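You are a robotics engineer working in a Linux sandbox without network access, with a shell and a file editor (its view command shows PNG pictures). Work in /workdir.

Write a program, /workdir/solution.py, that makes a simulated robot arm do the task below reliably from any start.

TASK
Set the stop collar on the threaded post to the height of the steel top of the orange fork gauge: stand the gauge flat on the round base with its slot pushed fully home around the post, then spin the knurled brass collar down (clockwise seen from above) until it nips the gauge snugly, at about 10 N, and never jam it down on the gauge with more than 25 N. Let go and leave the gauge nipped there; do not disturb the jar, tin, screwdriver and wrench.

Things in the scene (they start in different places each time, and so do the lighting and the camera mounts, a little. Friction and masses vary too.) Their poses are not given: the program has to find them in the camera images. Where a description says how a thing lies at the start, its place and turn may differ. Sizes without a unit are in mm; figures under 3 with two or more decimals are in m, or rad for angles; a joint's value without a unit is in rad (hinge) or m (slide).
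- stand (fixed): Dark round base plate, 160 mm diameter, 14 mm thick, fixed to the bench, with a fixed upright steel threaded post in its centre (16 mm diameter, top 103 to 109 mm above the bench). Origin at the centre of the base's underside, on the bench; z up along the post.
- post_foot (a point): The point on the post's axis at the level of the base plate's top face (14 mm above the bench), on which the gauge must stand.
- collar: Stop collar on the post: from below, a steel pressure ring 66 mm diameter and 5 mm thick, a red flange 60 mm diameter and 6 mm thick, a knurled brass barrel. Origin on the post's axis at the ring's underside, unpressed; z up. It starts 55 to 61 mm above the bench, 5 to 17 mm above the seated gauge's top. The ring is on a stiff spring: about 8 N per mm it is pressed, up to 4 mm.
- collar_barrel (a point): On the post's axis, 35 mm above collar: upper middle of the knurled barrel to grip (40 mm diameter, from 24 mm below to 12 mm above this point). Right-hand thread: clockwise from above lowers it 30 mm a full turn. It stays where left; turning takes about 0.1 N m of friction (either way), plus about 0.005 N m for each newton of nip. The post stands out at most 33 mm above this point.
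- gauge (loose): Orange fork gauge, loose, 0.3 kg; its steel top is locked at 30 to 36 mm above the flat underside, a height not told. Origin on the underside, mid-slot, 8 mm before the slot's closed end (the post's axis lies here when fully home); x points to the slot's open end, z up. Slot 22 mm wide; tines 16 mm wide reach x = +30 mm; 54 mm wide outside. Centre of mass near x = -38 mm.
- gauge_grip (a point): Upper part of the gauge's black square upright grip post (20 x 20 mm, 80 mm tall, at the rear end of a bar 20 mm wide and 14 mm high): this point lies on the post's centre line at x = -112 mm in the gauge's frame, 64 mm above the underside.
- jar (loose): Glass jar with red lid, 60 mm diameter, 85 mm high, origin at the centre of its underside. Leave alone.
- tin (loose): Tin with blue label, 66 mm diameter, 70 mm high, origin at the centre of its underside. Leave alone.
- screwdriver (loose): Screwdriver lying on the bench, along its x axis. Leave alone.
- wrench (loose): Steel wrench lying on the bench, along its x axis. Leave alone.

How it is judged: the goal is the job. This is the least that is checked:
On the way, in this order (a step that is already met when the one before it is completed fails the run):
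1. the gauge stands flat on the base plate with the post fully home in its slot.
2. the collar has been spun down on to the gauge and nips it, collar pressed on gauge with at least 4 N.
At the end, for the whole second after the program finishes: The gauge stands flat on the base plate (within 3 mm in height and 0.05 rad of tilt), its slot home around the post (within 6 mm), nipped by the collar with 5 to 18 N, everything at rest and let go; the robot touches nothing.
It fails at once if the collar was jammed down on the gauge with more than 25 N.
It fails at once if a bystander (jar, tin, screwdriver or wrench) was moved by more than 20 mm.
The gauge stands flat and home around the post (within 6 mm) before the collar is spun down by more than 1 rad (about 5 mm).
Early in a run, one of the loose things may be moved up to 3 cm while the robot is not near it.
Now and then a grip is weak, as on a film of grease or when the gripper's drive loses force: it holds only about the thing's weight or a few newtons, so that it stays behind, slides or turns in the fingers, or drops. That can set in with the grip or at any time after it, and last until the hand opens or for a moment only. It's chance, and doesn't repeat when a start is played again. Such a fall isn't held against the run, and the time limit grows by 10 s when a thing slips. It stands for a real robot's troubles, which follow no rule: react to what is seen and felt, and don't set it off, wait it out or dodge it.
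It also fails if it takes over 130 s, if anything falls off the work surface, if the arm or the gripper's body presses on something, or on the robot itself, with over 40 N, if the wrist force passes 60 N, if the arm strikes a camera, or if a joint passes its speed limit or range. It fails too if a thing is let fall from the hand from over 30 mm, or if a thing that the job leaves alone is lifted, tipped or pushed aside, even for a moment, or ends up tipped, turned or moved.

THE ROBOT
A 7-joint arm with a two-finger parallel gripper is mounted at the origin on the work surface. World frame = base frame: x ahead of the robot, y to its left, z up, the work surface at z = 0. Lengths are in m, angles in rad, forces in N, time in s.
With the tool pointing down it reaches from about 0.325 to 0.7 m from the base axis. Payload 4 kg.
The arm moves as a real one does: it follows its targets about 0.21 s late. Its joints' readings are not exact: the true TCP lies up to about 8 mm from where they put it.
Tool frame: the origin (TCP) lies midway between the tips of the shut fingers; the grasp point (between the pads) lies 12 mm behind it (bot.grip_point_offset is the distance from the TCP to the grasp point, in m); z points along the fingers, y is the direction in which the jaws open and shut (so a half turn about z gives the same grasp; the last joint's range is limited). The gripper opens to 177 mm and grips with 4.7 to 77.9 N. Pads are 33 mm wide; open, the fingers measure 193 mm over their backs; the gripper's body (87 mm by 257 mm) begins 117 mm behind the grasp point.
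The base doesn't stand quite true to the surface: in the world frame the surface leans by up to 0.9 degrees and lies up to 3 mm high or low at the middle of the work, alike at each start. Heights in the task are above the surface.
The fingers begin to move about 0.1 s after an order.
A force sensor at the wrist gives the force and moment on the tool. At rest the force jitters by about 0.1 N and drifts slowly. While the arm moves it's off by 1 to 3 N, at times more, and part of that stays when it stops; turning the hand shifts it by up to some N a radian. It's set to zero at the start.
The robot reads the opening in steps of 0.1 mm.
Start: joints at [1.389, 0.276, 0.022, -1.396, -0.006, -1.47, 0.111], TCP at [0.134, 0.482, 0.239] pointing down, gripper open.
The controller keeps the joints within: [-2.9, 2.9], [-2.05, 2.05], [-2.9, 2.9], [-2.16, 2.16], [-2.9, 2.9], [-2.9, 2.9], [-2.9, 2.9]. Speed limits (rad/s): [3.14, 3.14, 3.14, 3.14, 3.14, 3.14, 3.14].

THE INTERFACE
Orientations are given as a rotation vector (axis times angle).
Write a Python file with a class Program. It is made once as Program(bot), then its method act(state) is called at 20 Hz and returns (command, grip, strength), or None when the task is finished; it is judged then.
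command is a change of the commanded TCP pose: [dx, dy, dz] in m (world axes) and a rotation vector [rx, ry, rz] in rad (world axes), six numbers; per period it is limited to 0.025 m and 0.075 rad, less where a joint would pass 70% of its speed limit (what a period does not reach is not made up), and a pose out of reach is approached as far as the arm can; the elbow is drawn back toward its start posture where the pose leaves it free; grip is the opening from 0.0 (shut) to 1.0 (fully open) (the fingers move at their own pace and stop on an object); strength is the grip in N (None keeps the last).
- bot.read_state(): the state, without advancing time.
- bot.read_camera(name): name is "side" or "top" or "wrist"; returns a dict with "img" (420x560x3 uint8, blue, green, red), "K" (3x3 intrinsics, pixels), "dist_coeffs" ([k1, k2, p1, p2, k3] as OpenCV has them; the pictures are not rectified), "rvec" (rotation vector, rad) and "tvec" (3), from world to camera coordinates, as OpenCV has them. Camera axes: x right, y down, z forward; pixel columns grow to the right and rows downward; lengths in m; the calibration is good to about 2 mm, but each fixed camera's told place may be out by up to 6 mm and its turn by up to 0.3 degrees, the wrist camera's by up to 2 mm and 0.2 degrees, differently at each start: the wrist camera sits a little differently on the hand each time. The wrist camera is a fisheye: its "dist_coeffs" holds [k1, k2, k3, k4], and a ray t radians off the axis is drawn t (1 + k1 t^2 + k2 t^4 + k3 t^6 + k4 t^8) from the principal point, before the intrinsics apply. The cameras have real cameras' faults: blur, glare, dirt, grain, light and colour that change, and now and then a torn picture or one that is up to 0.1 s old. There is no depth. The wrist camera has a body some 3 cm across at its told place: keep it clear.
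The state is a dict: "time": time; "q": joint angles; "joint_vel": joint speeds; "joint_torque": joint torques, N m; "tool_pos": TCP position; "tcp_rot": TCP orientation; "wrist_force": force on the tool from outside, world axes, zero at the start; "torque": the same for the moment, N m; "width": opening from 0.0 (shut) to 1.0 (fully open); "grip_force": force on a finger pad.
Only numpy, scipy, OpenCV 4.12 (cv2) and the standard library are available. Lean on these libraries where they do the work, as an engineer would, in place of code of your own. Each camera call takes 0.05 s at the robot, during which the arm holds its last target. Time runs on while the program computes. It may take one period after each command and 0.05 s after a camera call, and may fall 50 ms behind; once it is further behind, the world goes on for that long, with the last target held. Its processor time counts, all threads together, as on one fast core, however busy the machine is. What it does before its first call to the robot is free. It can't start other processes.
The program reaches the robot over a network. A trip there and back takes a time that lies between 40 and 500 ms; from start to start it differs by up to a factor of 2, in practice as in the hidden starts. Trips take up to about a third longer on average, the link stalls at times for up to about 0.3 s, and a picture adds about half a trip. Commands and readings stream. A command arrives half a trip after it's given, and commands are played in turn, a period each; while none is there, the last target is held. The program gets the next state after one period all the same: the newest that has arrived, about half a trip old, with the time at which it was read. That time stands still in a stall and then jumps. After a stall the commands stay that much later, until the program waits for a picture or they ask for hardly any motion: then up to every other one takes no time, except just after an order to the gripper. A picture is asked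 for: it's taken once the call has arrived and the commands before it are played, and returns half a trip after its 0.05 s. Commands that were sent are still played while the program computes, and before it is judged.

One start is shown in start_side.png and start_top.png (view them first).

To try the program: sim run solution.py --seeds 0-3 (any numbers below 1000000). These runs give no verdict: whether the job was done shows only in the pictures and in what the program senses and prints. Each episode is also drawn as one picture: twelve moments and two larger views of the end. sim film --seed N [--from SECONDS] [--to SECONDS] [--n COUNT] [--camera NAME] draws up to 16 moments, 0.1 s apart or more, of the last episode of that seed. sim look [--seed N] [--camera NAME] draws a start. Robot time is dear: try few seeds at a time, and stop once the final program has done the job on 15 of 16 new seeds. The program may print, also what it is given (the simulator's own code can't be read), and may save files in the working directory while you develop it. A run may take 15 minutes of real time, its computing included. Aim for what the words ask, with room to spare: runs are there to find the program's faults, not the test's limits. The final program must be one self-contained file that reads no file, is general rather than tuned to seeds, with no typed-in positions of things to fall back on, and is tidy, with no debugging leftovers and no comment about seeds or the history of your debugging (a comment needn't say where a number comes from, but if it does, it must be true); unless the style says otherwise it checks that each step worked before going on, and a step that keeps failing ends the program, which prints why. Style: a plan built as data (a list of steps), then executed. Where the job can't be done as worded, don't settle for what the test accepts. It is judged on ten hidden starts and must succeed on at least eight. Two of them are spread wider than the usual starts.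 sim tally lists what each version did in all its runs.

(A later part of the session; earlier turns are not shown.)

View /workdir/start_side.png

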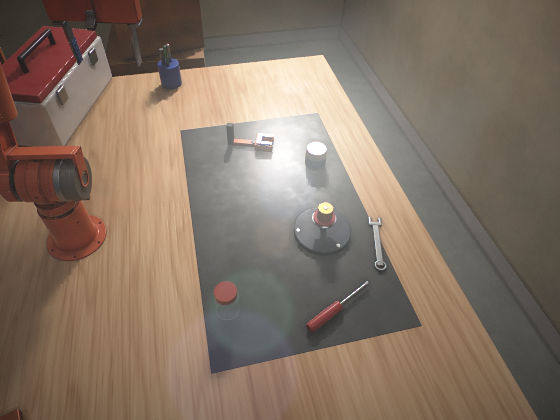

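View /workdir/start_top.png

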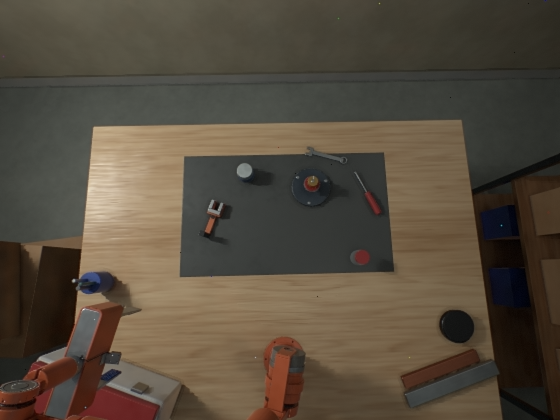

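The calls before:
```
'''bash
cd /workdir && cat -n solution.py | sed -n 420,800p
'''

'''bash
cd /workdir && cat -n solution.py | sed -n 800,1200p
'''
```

```text
   420	    def misses(change):
   421	        points = place(guess + spread * change).points()
   422	        return [((view.project(points[e.index]) - e.found) * e.normals).sum(1) for view, e in zip(views, edges)]
   423	
   424	    def residuals(change):
   425	        # Far misses are capped as outliers; neighbouring samples share their errors, so each counts little.
   426	        cap = reach / 2
   427	        return np.concatenate([0.3 * e.weights * cap * np.arctan(miss / cap)
   428	                               for miss, e in zip(misses(change), edges)] + [change])
   429	
   430	    change = np.zeros(len(guess))
   431	    for reach in (10, 6, 3, 2):
   432	        thing = place(guess + spread * change)
   433	        edges = [find_edges(view, thing, others, reach) for view in views]
   434	        if any(e is None for e in edges):
   435	            return guess, 0.0
   436	        change = least_squares(residuals, change, ftol=1e-3, max_nfev=10).x
   437	    met = min(np.mean((np.abs(miss) < 1.3) & (e.weights > 0.25)) for miss, e in zip(misses(change), edges))
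   438	    return guess + spread * change, met
   439	
   440	
   441	def fit_collar(view, guess):
   442	    """The centre of the collar's underside, or None."""
   443	    centre, met = fit_edges([view], lambda p: Placed(COLLAR, frame(p)), guess, (0.006, 0.006, 0.003))
   444	    return centre if met > FAIR_FIT else None
   445	
   446	
   447	def fit_gauge(view, guesses, spread, collar, needed=FAIR_FIT):
   448	    """The gauge's pose from the guess that fits best (earlier ones are preferred), or None."""
   449	    best = None
   450	    for guess in guesses:
   451	        change, met = fit_edges([view], lambda p: Placed(GAUGE, guess * frame(p[:3], p[3]), p[4]),
   452	                                np.zeros(5), spread, [Placed(COLLAR, frame(collar))])
   453	        if met > needed:
   454	            best, needed = guess * frame(change[:3], change[3]), met + 0.03
   455	    return best
   456	
   457	
   458	def read_mark(view, collar):
   459	    """The bearing of the white mark on top of the barrel, or None."""
   460	    angles = np.linspace(-np.pi, np.pi, 240, endpoint=False)
   461	    points = collar + BARREL_TOP * UP + np.linspace(11 * MM, 17 * MM, 5)[:, None, None] * unit(angles)
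   462	    paleness = view.sample(view.project(points).reshape(5, -1, 2)).min(2).mean(0)
   463	    ridge = gaussian_filter1d(paleness - median_filter(paleness, 61, mode="wrap"), 4, mode="wrap")
   464	    angle = angles[ridge.argmax()]
   465	    rival = ridge[np.abs(wrap(angles - angle)) > 0.5].max()
   466	    return angle if ridge.max() > max(8, 2 * rival) else None
   467	
   468	
   469	# ---------------------------------------------------------------- the arm
   470	
   471	
   472	@dataclass
   473	class Reading:
   474	    time: float
   475	    position: np.ndarray
   476	    rotation: Rotation
   477	    yaw: float
   478	    wrench: np.ndarray
   479	    opening: float
   480	    grip_force: float
   481	
   482	
   483	class Arm:
   484	    """Keeps the commanded pose and the readings. Motions are generators of commands."""
   485	
   486	    def __init__(self, bot):
   487	        self.bot = bot
   488	        self.readings = []
   489	        self.bias = np.zeros((3, 6))
   490	        self.hand_in_camera = None
   491	        self.opening, self.strength = FULL_OPENING, None
   492	        state = bot.read_state()
   493	        self.observe(state)
   494	        self.adopt_reading()
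   495	        self.wrist_offset = state["q"][-1] - bearing(self.position) + self.yaw
   496	
   497	    @property
   498	    def now(self):
   499	        return self.readings[-1]
   500	
   501	    def observe(self, state):
   502	        if self.readings and state["time"] <= self.now.time:
   503	            return
   504	        rotation = Rotation.from_rotvec(state["tcp_rot"])
   505	        yaw = bearing(rotation.apply([1, 0, 0]))
   506	        if self.readings:
   507	            yaw = self.now.yaw + wrap(yaw - self.now.yaw)
   508	        self.readings.append(Reading(
   509	            state["time"], np.array(state["tool_pos"]), rotation, yaw,
   510	            np.r_[state["wrist_force"], state["torque"]], state["width"] * FULL_OPENING, state["grip_force"]))
   511	
   512	    def adopt_reading(self):
   513	        """Take the pose at which the arm has come to rest as the commanded one."""
   514	        self.position, self.rotation, self.yaw = self.now.position, self.now.rotation, self.now.yaw
   515	
   516	    def wrist_angle(self, position, yaw):
   517	        """The last joint's angle at a pose with the tool pointing down."""
   518	        return bearing(position) - yaw + self.wrist_offset
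   519	
   520	    def nearest_yaw(self, position, yaw):
   521	        """The given yaw, give or take whole turns, that puts the last joint nearest its middle."""
   522	        angle = self.wrist_angle(position, yaw)
   523	        return yaw + angle - wrap(angle)
   524	
   525	    def learn_bias(self):
   526	        """Fit how the force sensor's zero moves with the hand's yaw, from the free motion so far."""
   527	        yaws = np.array([reading.yaw for reading in self.readings])
   528	        terms = np.c_[np.ones(len(yaws)), np.cos(yaws), np.sin(yaws)]
   529	        self.bias = np.linalg.lstsq(terms, [reading.wrench for reading in self.readings], rcond=None)[0]
   530	
   531	    def wrench(self, reading):
   532	        return reading.wrench - np.array([1, np.cos(reading.yaw), np.sin(reading.yaw)]) @ self.bias
   533	
   534	    def force(self, count=3):
   535	        return np.mean([self.wrench(reading)[:3] for reading in self.readings[-count:]], axis=0)
   536	
   537	    def picture(self, camera):
   538	        """A view. The first from the wrist must be taken at rest: it ties the camera's pose to the hand's."""
   539	        shot = self.bot.read_camera(camera)
   540	        self.observe(self.bot.read_state())
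   541	        if camera != "wrist":
   542	            return View(shot)
   543	        to_camera = RigidTransform.from_components(np.ravel(shot["tvec"]), Rotation.from_rotvec(np.ravel(shot["rvec"])))
   544	        if self.hand_in_camera is None:
   545	            self.hand_in_camera = to_camera * RigidTransform.from_components(self.now.position, self.now.rotation)
   546	        return View(shot, Placed(hand_shape(self.now.opening), to_camera.inv() * self.hand_in_camera))
   547	
   548	    def command(self, position, yaw):
   549	        rotation = pointing_down(yaw)
   550	        change = np.r_[position - self.position, (rotation * self.rotation.inv()).as_rotvec()]
   551	        self.position, self.rotation, self.yaw = position, rotation, yaw
   552	        return change, self.opening / FULL_OPENING, self.strength
   553	
   554	    def hold(self, duration):
   555	        for _ in range(round(duration / PERIOD)):
   556	            yield self.command(self.position, self.yaw)
   557	
   558	    def off_target(self):
   559	        return np.linalg.norm(np.r_[self.now.position - self.position, 0.1 * (self.now.yaw - self.yaw)])
   560	
   561	    def settle(self, tolerance=2 * MM):
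   562	        """Hold until the readings show that the arm has come to rest on its target, for 2 s at most."""
   563	        for tick in range(round(2.0 / PERIOD)):
   564	            still = np.ptp([reading.position for reading in self.readings[-4:]], axis=0).max() < tolerance / 5
   565	            if still and self.off_target() < tolerance and tick >= 6:
   566	                return
   567	            yield self.command(self.position, self.yaw)
   568	
   569	    def arrive(self, tolerance):
   570	        """Settle in free air, and make up for any part of the commands that the arm has dropped."""
   571	        yield from self.settle(tolerance)
   572	        if self.off_target() > 2 * MM:
   573	            target = self.position, self.yaw
   574	            self.adopt_reading()
   575	            yield from self.move(*target)
   576	            yield from self.settle(tolerance)
   577	
   578	    def move(self, position, yaw=None, speed=0.3):
   579	        """An eased straight move whose peak speed is at most `speed`."""
   580	        start, start_yaw = self.position, self.yaw
   581	        turn = 0.0 if yaw is None else yaw - start_yaw
   582	        distance = np.linalg.norm(position - start)
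   583	        duration = max(1.5 * distance / speed, 1.5 * abs(turn) / 1.3, np.sqrt(6 * distance / 0.6), 0.3)
   584	        for share in ease(np.linspace(0, 1, int(duration / PERIOD) + 2)[1:]):
   585	            yield self.command(start + share * (position - start), start_yaw + share * turn)
   586	
   587	    def creep(self, direction, distance, speed, limit, zero, give=0.0):
   588	        """Advance until the force, counted from `zero`, opposes by `limit`; return whether it did.
   589	
   590	        The command never runs far ahead of the readings, so a stalled link cannot drive the tool
   591	        into what it has met. With `give` (m/s per N) the tool yields to forces from the side.
   592	        """
   593	        start = self.position
   594	        for _ in range(round((2 * distance / speed + 3) / PERIOD)):
   595	            force = self.force() - zero
   596	            if -force @ direction > limit:
   597	                return True
   598	            if (self.position - start) @ direction >= distance:
   599	                return False
   600	            lead = (self.position - self.now.position) @ direction
   601	            aside = force - (force @ direction) * direction
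   602	            aside -= np.clip(aside, -1.0, 1.0)
   603	            velocity = speed * direction * (lead < 0.7 * speed + 2.5 * MM) + give * np.clip(aside, -5, 5)
   604	            yield self.command(self.position + velocity * PERIOD, self.yaw)
   605	        return False
   606	
   607	    def grip(self, opening, strength=None):
   608	        """Order the fingers and wait until they have moved and stopped."""
   609	        self.opening, self.strength = opening, strength or self.strength
   610	        before = self.now.opening
   611	        for _ in range(round(2.5 / PERIOD)):
   612	            yield self.command(self.position, self.yaw)
   613	            stopped = np.ptp([reading.opening for reading in self.readings[-3:]]) < 0.4 * MM
   614	            if stopped and abs(self.now.opening - before) > 3 * MM:
   615	                return
   616	
   617	
   618	# ---------------------------------------------------------------- carrying the gauge
   619	
   620	# Points around the gauge and the fingers on it, in the gauge's frame.
   621	FOOTPRINT = MM * np.array([(x, side * y) for x, y in [(30, 27), (0, 27), (-28, 27), (-85, 17), (-132, 17)]
   622	                           for side in (-1, 1)])
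   623	
   624	
   625	@dataclass
   626	class Route:
   627	    """A curve for the gauge's middle, and a turn that is made over a part of it."""
   628	    start: np.ndarray
   629	    via: np.ndarray
   630	    end: np.ndarray
   631	    heading: float
   632	    turn: np.ndarray
   633	    turn_from: np.ndarray
   634	    turn_span: np.ndarray
   635	
   636	    def at(self, share):
   637	        """The gauge's origin and heading after a share of the time."""
   638	        way = ease(share)[..., None]
   639	        middle = (1 - way) ** 2 * self.start + 2 * way * (1 - way) * self.via + way ** 2 * self.end
   640	        heading = self.heading + self.turn * ease((share - self.turn_from) / self.turn_span)
   641	        return middle - MIDDLE * unit(heading), heading
   642	
   643	    def duration(self):
   644	        length = np.linalg.norm(self.via - self.start, axis=-1) + np.linalg.norm(self.end - self.via, axis=-1)
   645	        return 1.5 * np.maximum(np.maximum(length / 0.2, np.abs(self.turn) / self.turn_span / 1.1), 1.0)
   646	
   647	
   648	def plan_route(arm, gauge, post, room):
   649	    """The hand's yaw for the grasp, and the best low route from there to the edge of the plate.
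   650	
   651	    The jaws close along the gauge's length, so that its overhanging weight cannot twist it in
   652	    the fingers. `room` gives the distance from any point to the nearest bystander.
   653	    """
   654	    heading, start, post = heading_of(gauge), at_height(gauge.apply([MIDDLE, 0, 0]), 0), at_height(post, 0)
   655	    bends, turn_parts = (-0.16, -0.06, 0, 0.06, 0.16), np.array([(0, 1), (0.35, 0.65), (0, 0.65), (0.3, 0.4)])
   656	    options = np.meshgrid(np.arange(-4.5, 4.6, 0.15), bends, bends, range(len(turn_parts)))
   657	    turn, bend_x, bend_y, part = (option.reshape(-1, 1) for option in options)
   658	    end = post + (MIDDLE - ENTRY) * unit(heading + turn)
   659	    via = (start + end) / 2 + np.stack([bend_x, bend_y, 0 * bend_x], -1)
   660	    routes = Route(start, via, end, heading, turn, turn_parts[part, 0], turn_parts[part, 1])
   661	
   662	    origins, headings = routes.at(np.linspace(0, 1, 18))
   663	    carried = origins.shape[1]
   664	    way_in = post - np.array([0.08, 0.04, 0])[:, None] * unit(heading + turn)
   665	    origins, headings = np.hstack([origins, way_in]), np.hstack([headings] + [heading + turn] * 3)
   666	    outline = (origins[..., None, :2] + FOOTPRINT[:, :1] * unit(headings)[..., None, :2]
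   667	               + FOOTPRINT[:, 1:] * unit(headings + np.pi / 2)[..., None, :2])
   668	    hands = origins + GRIP_POST * unit(headings)
   669	    radius = np.linalg.norm(hands, axis=-1)
   670	
   671	    def shortfall(margin, wanted):
   672	        return np.maximum(np.minimum(wanted, margin[:, :1]) - margin, 0).max(1)
   673	
   674	    clearance = room(outline).min(-1)
   675	    off_plate = np.linalg.norm(outline[:, :carried] - post[:2], axis=-1).min(-1) - PLATE_RADIUS
   676	    cost = (routes.duration()[:, 0] + 300 * shortfall(clearance, 0.055) + 1000 * shortfall(clearance, 0.025)
   677	            + 100 * np.maximum(0.055 - clearance, 0).mean(1) + 500 * shortfall(off_plate, 0.01)
   678	            + 2000 * shortfall(np.minimum(radius - REACH[0], REACH[1] - radius), 0.01))
   679	
   680	    choices = []
   681	    for side in (-1, 1):
   682	        yaw = arm.nearest_yaw(hands[0, 0], heading + side * np.pi / 2)
   683	        wrist = arm.wrist_angle(hands, yaw + headings - heading)
   684	        total = cost + abs(yaw - arm.yaw) + 0.5 * wrist[:, -1] + 1000 * np.maximum(np.abs(wrist).max(1) - WRIST_RANGE, 0)
   685	        choices.append((total.min(), yaw, total.argmin()))
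   686	    _, yaw, i = min(choices)
   687	    return yaw, Route(start, via[i, 0], end[i, 0], heading, turn[i, 0], *turn_parts[part[i, 0]])
   688	
   689	
   690	def gripped_pose(side, across=0.0, depth=GRIP_HEIGHT):
   691	    """The gauge's pose in the tool frame, its fork toward the tool's +y or -y side."""
   692	    return frame((across, -side * GRIP_POST, depth), side * np.pi / 2) * RigidTransform.from_rotation(pointing_down(0))
   693	
   694	
   695	def resting_pose(gauge, post, bench):
   696	    """How a gauge at this place stands: on the bench, on the plate, or leaning on the plate's rim."""
   697	    ahead, aside, _ = gauge.inv().apply(post)
   698	    chord = PLATE_RADIUS ** 2 - max(abs(aside) - 0.02, 0) ** 2
   699	    rim = ahead - np.sqrt(chord) if chord > 0 and ahead > MASS_CENTRE else np.inf
   700	    if rim > TIPS:
   701	        height, pitch = 0.0, 0.0
   702	    elif rim < MASS_CENTRE:
   703	        height, pitch = PLATE_HEIGHT, 0.0
   704	    else:
   705	        pitch = -np.arctan(PLATE_HEIGHT / (rim - TAIL))
   706	        height = TAIL * np.sin(pitch)
   707	    return frame(at_height(gauge.translation, bench + height), heading_of(gauge), pitch)
   708	
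   709	
   710	# ---------------------------------------------------------------- feeling the nip
   711	
   712	
   713	class Thread:
   714	    """The torque on the thread during one grip of the collar. Angles are clockwise from the grip.
   715	
   716	    The torque is level until the ring touches the gauge and climbs from there. How steeply it
   717	    climbs depends on how the ring rubs on the gauge, so the nip is set by the angle past that knee.
   718	    """
   719	
   720	    def __init__(self, arm):
   721	        self.arm = arm
   722	        self.start_yaw = arm.yaw
   723	        self.yaw_read = arm.now.yaw
   724	        self.seen = len(arm.readings)
   725	        self.rest_angle = 0.0
   726	        self.samples = []
   727	        self.alarm = None           # angle at which the climb was first noticed
   728	
   729	    def angle(self):
   730	        return self.yaw_read - self.arm.now.yaw
   731	
   732	    def commanded(self):
   733	        return self.start_yaw - self.arm.yaw
   734	
   735	    def update(self):
   736	        """Keep (angle, torque) of the new readings at which the hand was turning steadily."""
   737	        readings = self.arm.readings[self.seen - 1:]
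   738	        self.seen = len(self.arm.readings)
   739	        for before, reading in zip(readings, readings[1:]):
   740	            angle = self.yaw_read - reading.yaw
   741	            if (before.yaw - reading.yaw) / (reading.time - before.time) < 0.03:
   742	                self.rest_angle = angle
   743	            elif angle > self.rest_angle + 0.012:
   744	                # A pull or push along the post also works on the thread, through its lead.
   745	                wrench = self.arm.wrench(reading)
   746	                torque = -reading.rotation.apply(UP) @ (wrench[3:] + LEAD * wrench[:3])
   747	                self.samples.append((angle, torque))
   748	
   749	    def rise(self):
   750	        """How far the latest torque lies above its earlier level."""
   751	        angles, torques = np.reshape(self.samples, (-1, 2)).T
   752	        earlier = torques[(angles > self.angle() - 0.6) & (angles < self.angle() - 0.1)]
   753	        return torques[-4:].mean() - np.median(earlier) if len(earlier) > 6 else 0.0
   754	
   755	    def turning_idle(self):
   756	        """Whether the hand has lately met too little torque to be turning the collar."""
   757	        return len(self.samples) > 12 and np.median([torque for _, torque in self.samples[-12:]]) < 0.055
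   758	
   759	    def knee(self):
   760	        """The angle of first touch: the corner of the level-then-rising line that fits best."""
   761	        angles, torques = np.transpose([s for s in self.samples if -0.45 < s[0] - self.alarm < 0.06])
   762	        corners = self.alarm - np.arange(0.02, 0.26, 0.005)
   763	        ramps = np.maximum(angles - corners[:, None], 0)
   764	        return corners[np.nanargmax(np.corrcoef(torques, ramps)[0, 1:])]
   765	
   766	    def kept_climbing(self):
   767	        """Whether the torque went on rising after the knee, as it must on a spring."""
   768	        angles, torques = np.transpose(self.samples)
   769	        past = angles - self.knee()
   770	        parts = [torques[(past > low) & (past <= high)] for low, high in ((-0.3, 0), (0, 0.14), (0.14, 1))]
   771	        if not all(len(part) for part in parts):
   772	            return False
   773	        level, early, late = map(np.median, parts)
   774	        return late > level + 0.045 and late > early + 0.012
   775	
   776	
   777	# ---------------------------------------------------------------- the steps
   778	
   779	
   780	class Job:
   781	    """What is known of the scene, and the steps. Each step checks its result and may raise Setback."""
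   782	
   783	    def __init__(self, arm):
   784	        self.arm = arm
   785	        self.home = arm.position, arm.yaw
   786	        self.mount = np.zeros(2)    # the wrist camera's offset from its told place
   787	        self.collar = None          # centre of the collar's underside
   788	        self.gauge = None           # the gauge's pose when last seen or let go
   789	        self.bench = None           # height of the bench as the arm reads it
   790	        self.room = None            # distance from points to the nearest bystander
   791	        self.grasp_yaw = self.route = None
   792	        self.in_hand = None         # the gauge's pose in the tool frame, while it is held
   793	        self.overhang = None        # moment of the held gauge's weight
   794	        self.aim = 0.0              # sideways correction learned from a blocked slide
   795	        self.mark = None            # bearing of the collar's mark
   796	        self.spun = 0.0             # the collar's clockwise turn so far
   797	        self.off_home = None        # the seated gauge's distance from home, as seen
   798	        self.nip = None
   799	
   800	    # Looking
```

```text
   800	    # Looking
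   801	
   802	    def wrist_view(self):
   803	        view = self.arm.picture("wrist")
   804	        view.correct_mount(self.mount)
   805	        return view
   806	
   807	    def look(self, measure, what, pause=0.5):
   808	        """Take wrist pictures until measure(view) gives a result."""
   809	        yield from self.arm.hold(pause)
   810	        for _ in range(3):
   811	            result = measure(self.wrist_view())
   812	            if result is not None:
   813	                return result
   814	            yield from self.arm.hold(0.1)
   815	        raise Setback(f"the wrist camera cannot make out {what}")
   816	
   817	    def hover_to_see(self, point, yaw):
   818	        """Hover with the point in the clear part of the wrist picture, ahead of the fingers."""
   819	        position = at_height(point, 0) - 0.06 * unit(yaw)
   820	        radius = np.linalg.norm(position)
   821	        yield from self.arm.move(at_height(position * np.clip(radius, *REACH) / radius, HOVER), yaw)
   822	
   823	    def survey(self):
   824	        arm = self.arm
   825	        if np.linalg.norm(arm.position - self.home[0]) > 0.01:
   826	            yield from arm.move(*self.home)
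   827	            yield from arm.hold(0.4)
   828	        arm.picture("wrist")
   829	        view = arm.picture("top")
   830	        centre, half_size = np.array([0.5, 0.0]), np.array([0.3, 0.5])
   831	        self.collar, collar_score = search_collar(view, centre, half_size, 0.003)
   832	        self.gauge, gauge_score = search_gauge(view, centre, half_size, 0.0045)
   833	        if min(collar_score, gauge_score) < 0.4:
   834	            raise Setback("the top camera does not show both the collar and the gauge")
   835	
   836	        grid = Grid(centre, half_size + 0.1, 0.004)
   837	        cells = np.pad(grid.xy, ((0, 0), (0, 0), (0, 1))).reshape(-1, 3)
   838	        along, aside, _ = self.gauge.inv().apply(cells).T
   839	        known = (np.abs(along - MIDDLE) < 0.1) & (np.abs(aside) < np.where(along > -0.055, 0.052, 0.037))
   840	        known |= np.linalg.norm((cells - self.collar)[:, :2], axis=1) < PLATE_RADIUS + 0.012
   841	        free = ~map_things(view, grid) | known.reshape(grid.size[::-1])
   842	        distances = grid.step * cv2.distanceTransform(free.astype(np.uint8), cv2.DIST_L2, 5)
   843	        self.room = lambda points: map_coordinates(distances, np.moveaxis(grid.cells(points), -1, 0)[::-1], order=0)
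   844	
   845	    def measure_stand(self):
   846	        """See the collar at two yaws of the hand, which also shows how the camera sits on the hand."""
   847	        arm = self.arm
   848	        views = []
   849	
   850	        def find(view):
   851	            guess, _ = search_collar(view, self.collar, 0.045, 0.002)
   852	            centre = fit_collar(view, guess)
   853	            return None if centre is None else (view, centre)
   854	
   855	        for swing in (1.3, -1.2):
   856	            yield from arm.move(at_height(self.collar, HOVER + 0.005), bearing(self.collar) + swing)
   857	            view, self.collar = yield from self.look(find, "the collar")
   858	            views.append(view)
   859	            arm.adopt_reading()
   860	
   861	        def place(parameters):
   862	            for view in views:
   863	                view.correct_mount(parameters[3:])
   864	            return Placed(COLLAR, frame(parameters[:3]))
   865	
   866	        parameters, met = fit_edges(views, place, np.r_[self.collar, self.mount], (0.006, 0.006, 0.004, 0.002, 0.002))
   867	        if met < FAIR_FIT:
   868	            raise Setback("the two pictures of the collar disagree")
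   869	        self.collar, self.mount = parameters[:3], parameters[3:]
   870	        self.bench = self.collar[2] - COLLAR_HEIGHT
   871	
   872	    # The gauge
   873	
   874	    def held_gauge(self):
   875	        """The held gauge's origin and heading at the commanded pose."""
   876	        pose = RigidTransform.from_components(self.arm.position, self.arm.rotation) * self.in_hand
   877	        return pose.translation, heading_of(pose)
   878	
   879	    def over_plate(self, clearance):
   880	        """The TCP height at which the held gauge is this far above the level of the plate."""
   881	        return self.bench + PLATE_HEIGHT + clearance + self.in_hand.translation[2]
   882	
   883	    def see_in_hand(self, view):
   884	        """The gauge's pose in the tool frame. The jaws centre and square its post; it can only slide."""
   885	        side, (across, _, depth) = np.sign(self.in_hand.translation[1]), self.in_hand.translation
   886	        guesses = [view.hand.pose * gripped_pose(side, across, depth + slid) for slid in (0, 8 * MM, 16 * MM)]
   887	        pose = fit_gauge(view, guesses, GRIPPED, self.collar)
   888	        return None if pose is None else view.hand.pose.inv() * pose
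   889	
   890	    def to_go(self):
   891	        """How far the held gauge's origin is short of the post, by the latest reading."""
   892	        origin, heading = self.held_gauge()
   893	        return (self.collar - origin + self.arm.position - self.arm.now.position) @ unit(heading)
   894	
   895	    def gauge_off_plate(self):
   896	        return resting_pose(self.gauge, self.collar, 0.0).translation[2] == 0
   897	
   898	    def hanging_moment(self):
   899	        axis = self.in_hand.rotation.apply([0, 1, 0])
   900	        return np.mean([self.arm.wrench(r)[3:] @ r.rotation.apply(axis) for r in self.arm.readings[-8:]])
   901	
   902	    def holding(self, motion, hanging=False):
   903	        """Run a motion while watching that the gauge stays in the fingers."""
   904	        while True:
   905	            if abs(self.arm.now.opening - GRIP_POST_WIDTH) > 2.5 * MM:
   906	                raise GaugeLost("the fingers are not shut squarely on the gauge")
   907	            if hanging and self.hanging_moment() < 0.4 * self.overhang:
   908	                raise GaugeLost("the gauge's weight has left the hand")
   909	            try:
   910	                yield next(motion)
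   911	            except StopIteration as done:
   912	                return done.value
   913	
   914	    def release_gauge(self):
   915	        """Lower the gauge if it hangs in the hand, let go and rise."""
   916	        arm = self.arm
   917	        yield from arm.settle()
   918	        origin, heading = self.held_gauge()
   919	        self.gauge = frame(origin, heading)
   920	        if self.hanging_moment() > 0.1 or self.over_plate(-2 * MM) < arm.position[2] < self.over_plate(4 * MM):
   921	            level = self.over_plate(-PLATE_HEIGHT if self.gauge_off_plate() else 0)
   922	            if (yield from arm.creep(-UP, arm.position[2] - level, 0.008, 2.5, arm.force(6))):
   923	                yield from arm.move(at_height(arm.position, arm.now.position[2]))
   924	            yield from arm.hold(0.3)
   925	        self.in_hand = None
   926	        yield from arm.grip(AROUND_GRIP_POST)
   927	        yield from arm.move(at_height(arm.position, HOVER))
   928	
   929	    def find_gauge(self):
   930	        arm = self.arm
   931	        yield from self.stand_down()
   932	        arm.opening = FULL_OPENING
   933	        yaw, _ = plan_route(arm, self.gauge, self.collar, self.room)
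   934	        middle = self.gauge.apply([MIDDLE, 0, 0])
   935	        yield from self.hover_to_see(middle, yaw)
   936	
   937	        def find(view):
   938	            rough, _ = search_gauge(view, middle, 0.1, 0.0025)
   939	            guesses = [resting_pose(guess, self.collar, self.bench) for guess in (rough, self.gauge)]
   940	            return fit_gauge(view, guesses, STANDING, self.collar, GOOD_FIT)
   941	
   942	        self.gauge = yield from self.look(find, "the gauge")
   943	        if self.route is None:
   944	            arm.learn_bias()
   945	        self.grasp_yaw, self.route = plan_route(arm, self.gauge, self.collar, self.room)
   946	
   947	    def grasp_gauge(self):
   948	        arm = self.arm
   949	        grip_point = self.gauge.apply([GRIP_POST, 0, GRIP_HEIGHT + 0.012]) - 0.012 * UP
   950	        under_ring = np.linalg.norm((self.collar - self.gauge.translation)[:2]) < STANDOFF
   951	        arm.opening = AROUND_GRIP_POST
   952	        yield from arm.move(at_height(grip_point, HOVER - 0.015), self.grasp_yaw)
   953	        yield from arm.move(grip_point, speed=0.1)
   954	        yield from arm.hold(0.3)
   955	        yield from arm.grip(0.0, 20.0)
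   956	        self.in_hand = gripped_pose(np.sign(np.sin(arm.yaw - heading_of(self.gauge))))
   957	        if abs(arm.now.opening - GRIP_POST_WIDTH) > 8 * MM:
   958	            raise GaugeLost("the fingers missed the grip post")
   959	
   960	        arm.strength = 65.0
   961	        if self.gauge_off_plate():
   962	            self.in_hand = yield from self.look(self.see_in_hand, "the gauge in the hand", pause=0.05)
   963	            self.bench = arm.now.position[2] - self.in_hand.translation[2]
   964	        height = self.over_plate(SLIDE_CLEARANCE if under_ring else CARRY_CLEARANCE)
   965	        yield from arm.move(at_height(arm.position, height), speed=0.05)
   966	        yield from arm.settle()
   967	        self.overhang = self.hanging_moment()
   968	        if self.overhang < 0.1 and not under_ring:
   969	            raise GaugeLost("the gauge did not come up with the hand")
   970	
   971	    def carry_gauge(self):
   972	        """Carry the gauge low, so that it lands upright if it slips, unless it already faces the post."""
   973	        ahead, aside, _ = self.gauge.inv().apply(self.collar)
   974	        if -0.01 < ahead < ENTRY + 0.01 and abs(aside) < 0.015:
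   975	            return
   976	        arm, route = self.arm, self.route
   977	        height = arm.position[2]
   978	
   979	        def follow():
   980	            for share in np.linspace(0, 1, int(route.duration() / PERIOD) + 2)[1:]:
   981	                origin, heading = route.at(share)
   982	                if np.linalg.norm(arm.force(4)[:2]) > 8:
   983	                    raise Setback("the gauge ran into something")
   984	                yield arm.command(at_height(origin + GRIP_POST * unit(heading), height),
   985	                                  self.grasp_yaw + heading - route.heading)
   986	
   987	        yield from self.holding(follow(), hanging=True)
   988	
   989	    def line_up(self):
   990	        """See how the gauge sits in the hand, and aim its slot at the post from the standoff."""
   991	        arm = self.arm
   992	        origin, heading = self.held_gauge()
   993	        short = STANDOFF - (self.collar - origin) @ unit(heading)
   994	        if short > 0:
   995	            yield from self.holding(arm.move(arm.position - short * unit(heading), speed=0.05))
   996	        self.in_hand = yield from self.holding(self.look(self.see_in_hand, "the gauge in the hand"))
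   997	        self.overhang = self.hanging_moment()
   998	        if self.in_hand.translation[2] > GRIP_HEIGHT + 12 * MM or self.overhang < 0.1:
   999	            raise GaugeLost("the gauge has slid down in the fingers")
  1000	
  1001	        origin, heading = self.held_gauge()
  1002	        shift = self.collar - STANDOFF * unit(heading) + self.aim * unit(heading + np.pi / 2) - origin
  1003	        height = max(arm.position[2], self.over_plate(CARRY_CLEARANCE))
  1004	        if height > arm.position[2] + 3 * MM:
  1005	            yield from self.holding(arm.move(at_height(arm.position, height)))
  1006	        yield from self.holding(arm.move(at_height(arm.position + shift, height), speed=0.1))
  1007	        yield from self.holding(arm.arrive(2 * MM))
  1008	
  1009	    def touch_plate(self):
  1010	        """Feel for the plate with the tines, then lift them just clear of it."""
  1011	        arm = self.arm
  1012	        if self.hanging_moment() < 0.6 * self.overhang:
  1013	            raise GaugeLost("the gauge no longer hangs free")
  1014	        zero = arm.force(6)
  1015	        if not (yield from self.holding(arm.creep(-UP, 24 * MM, 0.004, 1.5, zero))):
  1016	            raise GaugeLost("the gauge met no plate")
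  1017	        self.bench += arm.now.position[2] + 0.3 * MM - self.over_plate(0)
  1018	        yield from self.holding(arm.move(at_height(arm.position, self.over_plate(SLIDE_CLEARANCE))))
  1019	        yield from self.holding(arm.hold(0.8))
  1020	        for _ in range(16):
  1021	            if arm.now.position[2] > self.over_plate(0.5 * MM) and abs(arm.force(4)[2] - zero[2]) < 0.8:
  1022	                break
  1023	            yield from self.holding(arm.move(arm.position + 0.25 * MM * UP))
  1024	        else:
  1025	            raise GaugeLost("the gauge did not lift off the plate again")
  1026	        yield from self.holding(arm.move(at_height(arm.position, self.over_plate(SLIDE_CLEARANCE))))
  1027	
  1028	    def slide_home(self):
  1029	        arm = self.arm
  1030	        _, heading = self.held_gauge()
  1031	        forward, left, zero = unit(heading), unit(heading + np.pi / 2), arm.force(4)
  1032	        met = yield from self.holding(arm.creep(forward, self.to_go() - 6 * MM, 0.013, 4.0, zero, 0.3 * MM))
  1033	        if not met:
  1034	            met = yield from self.holding(arm.creep(forward, 15 * MM, 0.004, 3.0, zero, 0.3 * MM))
  1035	        short, push_aside = self.to_go(), (arm.force() - zero) @ left
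  1036	        yield from arm.move(arm.position - ((arm.position - arm.now.position) @ forward) * forward)
  1037	        if not met:
  1038	            raise GaugeLost("the end of the slot was not felt")
  1039	        if short > 4 * MM:
  1040	            self.aim += 2.5 * MM * np.clip(push_aside, -1, 1)
  1041	            raise Setback(f"the gauge was blocked {short / MM:.0f} mm short of home")
  1042	
  1043	    def check_seat(self):
  1044	        """Look under the collar from behind the gauge; return the bearing of the collar's mark."""
  1045	        def find(view):
  1046	            seen = self.see_collar(view)
  1047	            if seen is None:
  1048	                return None
  1049	            gauge = fit_gauge(view, [resting_pose(self.gauge, seen[0], self.bench)], STANDING, seen[0])
  1050	            return None if gauge is None else (gauge, *seen)
  1051	
  1052	        self.arm.opening = FULL_OPENING
  1053	        in_line = abs(np.sin(heading_of(self.gauge) - self.arm.yaw))
  1054	        yield from self.hover_to_see(self.gauge.apply([-0.04 - 0.05 * in_line, 0, 0]), self.arm.yaw)
  1055	        self.gauge, collar, mark = yield from self.look(find, "the seated gauge")
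  1056	        off = self.gauge.inv().apply(collar)[:2]
  1057	        self.off_home = np.linalg.norm(off)
  1058	        if np.abs(off).max() > 4.5 * MM:
  1059	            raise Setback(f"the gauge stands {self.off_home / MM:.0f} mm from home")
  1060	        return mark
  1061	
  1062	    def set_gauge_down(self):
  1063	        yield from self.release_gauge()
  1064	        yield from self.check_seat()
  1065	
  1066	    # The collar
  1067	
  1068	    def see_collar(self, view):
  1069	        """The collar's centre and its mark's bearing (None if that cannot be read), or None."""
  1070	        centre = fit_collar(view, self.collar)
  1071	        return None if centre is None else (centre, read_mark(view, centre))
  1072	
  1073	    def leave_collar(self):
  1074	        yield from self.arm.grip(AROUND_BARREL)
  1075	        yield from self.arm.move(at_height(self.arm.position, HOVER - 0.005))
  1076	
  1077	    def grip_collar(self):
  1078	        """Wind the wrist back far enough for the rest of the spin, and take hold of the barrel."""
  1079	        arm = self.arm
  1080	        yield from self.stand_down()
  1081	        arm.opening = AROUND_BARREL
  1082	        wrist = arm.wrist_angle(self.collar, arm.yaw)
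  1083	        yaw = arm.yaw + max(wrist - (WRIST_RANGE - MOST_SPIN + self.spun), 0)
  1084	        yield from arm.move(at_height(self.collar, HOVER - 0.005), yaw)
  1085	        self.collar, self.mark = yield from self.look(self.see_collar, "the collar")
  1086	        yield from arm.move(self.collar + BARREL_GRIP * UP, speed=0.1)
  1087	        for attempt in range(3):
  1088	            if attempt:
  1089	                yield from arm.grip(AROUND_BARREL)
  1090	            yield from arm.hold(0.6)
  1091	            yield from arm.arrive(MM)
  1092	            yield from arm.grip(0.0, 35.0)
  1093	            if abs(arm.now.opening - BARREL_WIDTH) < 3 * MM and arm.off_target() < 2 * MM + attempt * MM:
  1094	                return
  1095	        raise Setback("the fingers do not shut squarely on the barrel")
  1096	
  1097	    def turn_by(self, angle):
  1098	        """One period of clockwise screw motion, yielding a little to side and axial loads."""
  1099	        arm = self.arm
  1100	        force, tolerated = arm.force(6), np.array([3, 3, 16])
  1101	        load = np.clip(force - np.clip(force, -tolerated, tolerated), -10, 10)
  1102	        return arm.command(arm.position - angle * LEAD * UP + 0.08 * MM * load * PERIOD, arm.yaw - angle)
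  1103	
  1104	    def check_followed(self, turned):
  1105	        """See by its mark that the collar has turned with the hand, and keep count of its turn."""
  1106	        self.collar = self.collar - turned * LEAD * UP
  1107	        expected = None if self.mark is None else self.mark - turned
  1108	        _, mark = self.see_collar(self.wrist_view()) or (None, None)
  1109	        lag = 0.0 if mark is None or expected is None else wrap(mark - expected)
  1110	        self.mark = expected if mark is None else mark
  1111	        self.spun += turned - lag
  1112	        self.collar = self.collar + lag * LEAD * UP
  1113	        if abs(lag) > 0.1:
  1114	            raise Setback(f"the fingers slipped {abs(lag):.2f} rad on the barrel")
  1115	
  1116	    def ease_collar(self):
  1117	        """On a second try the ring may already touch the gauge: lift it clear, to feel the touch anew."""
  1118	        if self.spun > LEAST_SPIN:
  1119	            for angle in np.diff(0.6 * ease(np.linspace(0, 1, 28))):
  1120	                yield self.turn_by(-angle)
  1121	            yield from self.arm.hold(0.4)
  1122	            self.check_followed(-0.6)
  1123	
  1124	    def stroke(self, thread, length):
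  1125	        """Turn by `length`, or to the nip once the knee is felt, or until the fingers slip; come to rest.
  1126	
  1127	        The command never leads the readings by so much that a late knee could be overrun.
  1128	        """
  1129	        start, idle = thread.commanded(), 0.0
  1130	        goal = start + length
  1131	        while idle < 2.5:
  1132	            thread.update()
  1133	            turned = thread.angle() - start
  1134	            rise = thread.rise() if self.spun + turned > LEAST_SPIN else 0.0
  1135	            if thread.alarm is None and rise > 0.04:
  1136	                thread.alarm = thread.angle()
  1137	            if thread.alarm is not None:
  1138	                goal = thread.knee() + NIP_TURN
  1139	            elif turned > 0.2 and thread.turning_idle():
  1140	                goal = thread.commanded()
  1141	            left, lead = goal - thread.commanded(), thread.commanded() - thread.angle()
  1142	            if left < 0.005 and lead < 0.015:
  1143	                return
  1144	            step = np.clip(min(left, (0.2 if rise < 0.02 else 0.14) - lead), 0, 0.28 * PERIOD)
  1145	            idle = idle + PERIOD if step < 0.001 else 0.0
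  1146	            yield self.turn_by(step)
  1147	        raise Setback("the hand does not follow the turn")
  1148	
  1149	    def spin_collar(self):
  1150	        arm = self.arm
  1151	        thread = Thread(arm)
  1152	        while thread.alarm is None:
  1153	            length = min(1.9, WRIST_RANGE - arm.wrist_angle(arm.position, arm.yaw))
  1154	            if length < 0.1 or self.spun > MOST_SPIN + 0.5:
  1155	                raise Setback("the collar has not met the gauge")
  1156	            before = thread.angle()
  1157	            yield from self.stroke(thread, length)
  1158	            self.check_followed(thread.angle() - before)
  1159	        if not thread.kept_climbing():
  1160	            raise Setback("the torque did not build up as a nip does")
  1161	        self.nip = (thread.angle() - thread.knee()) * NIP_PER_RADIAN
  1162	        if self.nip > 14:
  1163	            raise Setback(f"the nip came out at {self.nip:.0f} N")
  1164	
  1165	    def let_go(self):
  1166	        """Leave the collar, and check that it and the gauge stayed where they were set."""
  1167	        yield from self.leave_collar()
  1168	        mark = yield from self.check_seat()
  1169	        if mark is not None and self.mark is not None and abs(wrap(mark - self.mark)) > 0.13:
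  1170	            raise Setback("the collar turned as it was let go")
  1171	
  1172	    def stand_down(self):
  1173	        """Leave the hand empty and clear of everything."""
  1174	        if self.in_hand is not None:
  1175	            yield from self.release_gauge()
  1176	        elif self.arm.position[2] < HOVER - 0.02:
  1177	            yield from self.leave_collar()
  1178	
  1179	
  1180	# ---------------------------------------------------------------- the plan
  1181	
  1182	
  1183	@dataclass(frozen=True)
  1184	class Step:
  1185	    name: str
  1186	    run: Callable
  1187	    retry_from: str
  1188	    tries: int = 3
  1189	
  1190	
  1191	PLAN = [
  1192	    Step("survey", Job.survey, retry_from="survey"),
  1193	    Step("measure the stand", Job.measure_stand, retry_from="survey"),
  1194	    Step("find the gauge", Job.find_gauge, retry_from="survey"),
  1195	    Step("grasp the gauge", Job.grasp_gauge, retry_from="find the gauge", tries=4),
  1196	    Step("carry the gauge", Job.carry_gauge, retry_from="find the gauge", tries=4),
  1197	    Step("line up", Job.line_up, retry_from="find the gauge", tries=4),
  1198	    Step("touch the plate", Job.touch_plate, retry_from="find the gauge"),
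  1199	    Step("slide home", Job.slide_home, retry_from="line up", tries=4),
  1200	    Step("set the gauge down", Job.set_gauge_down, retry_from="find the gauge"),
```

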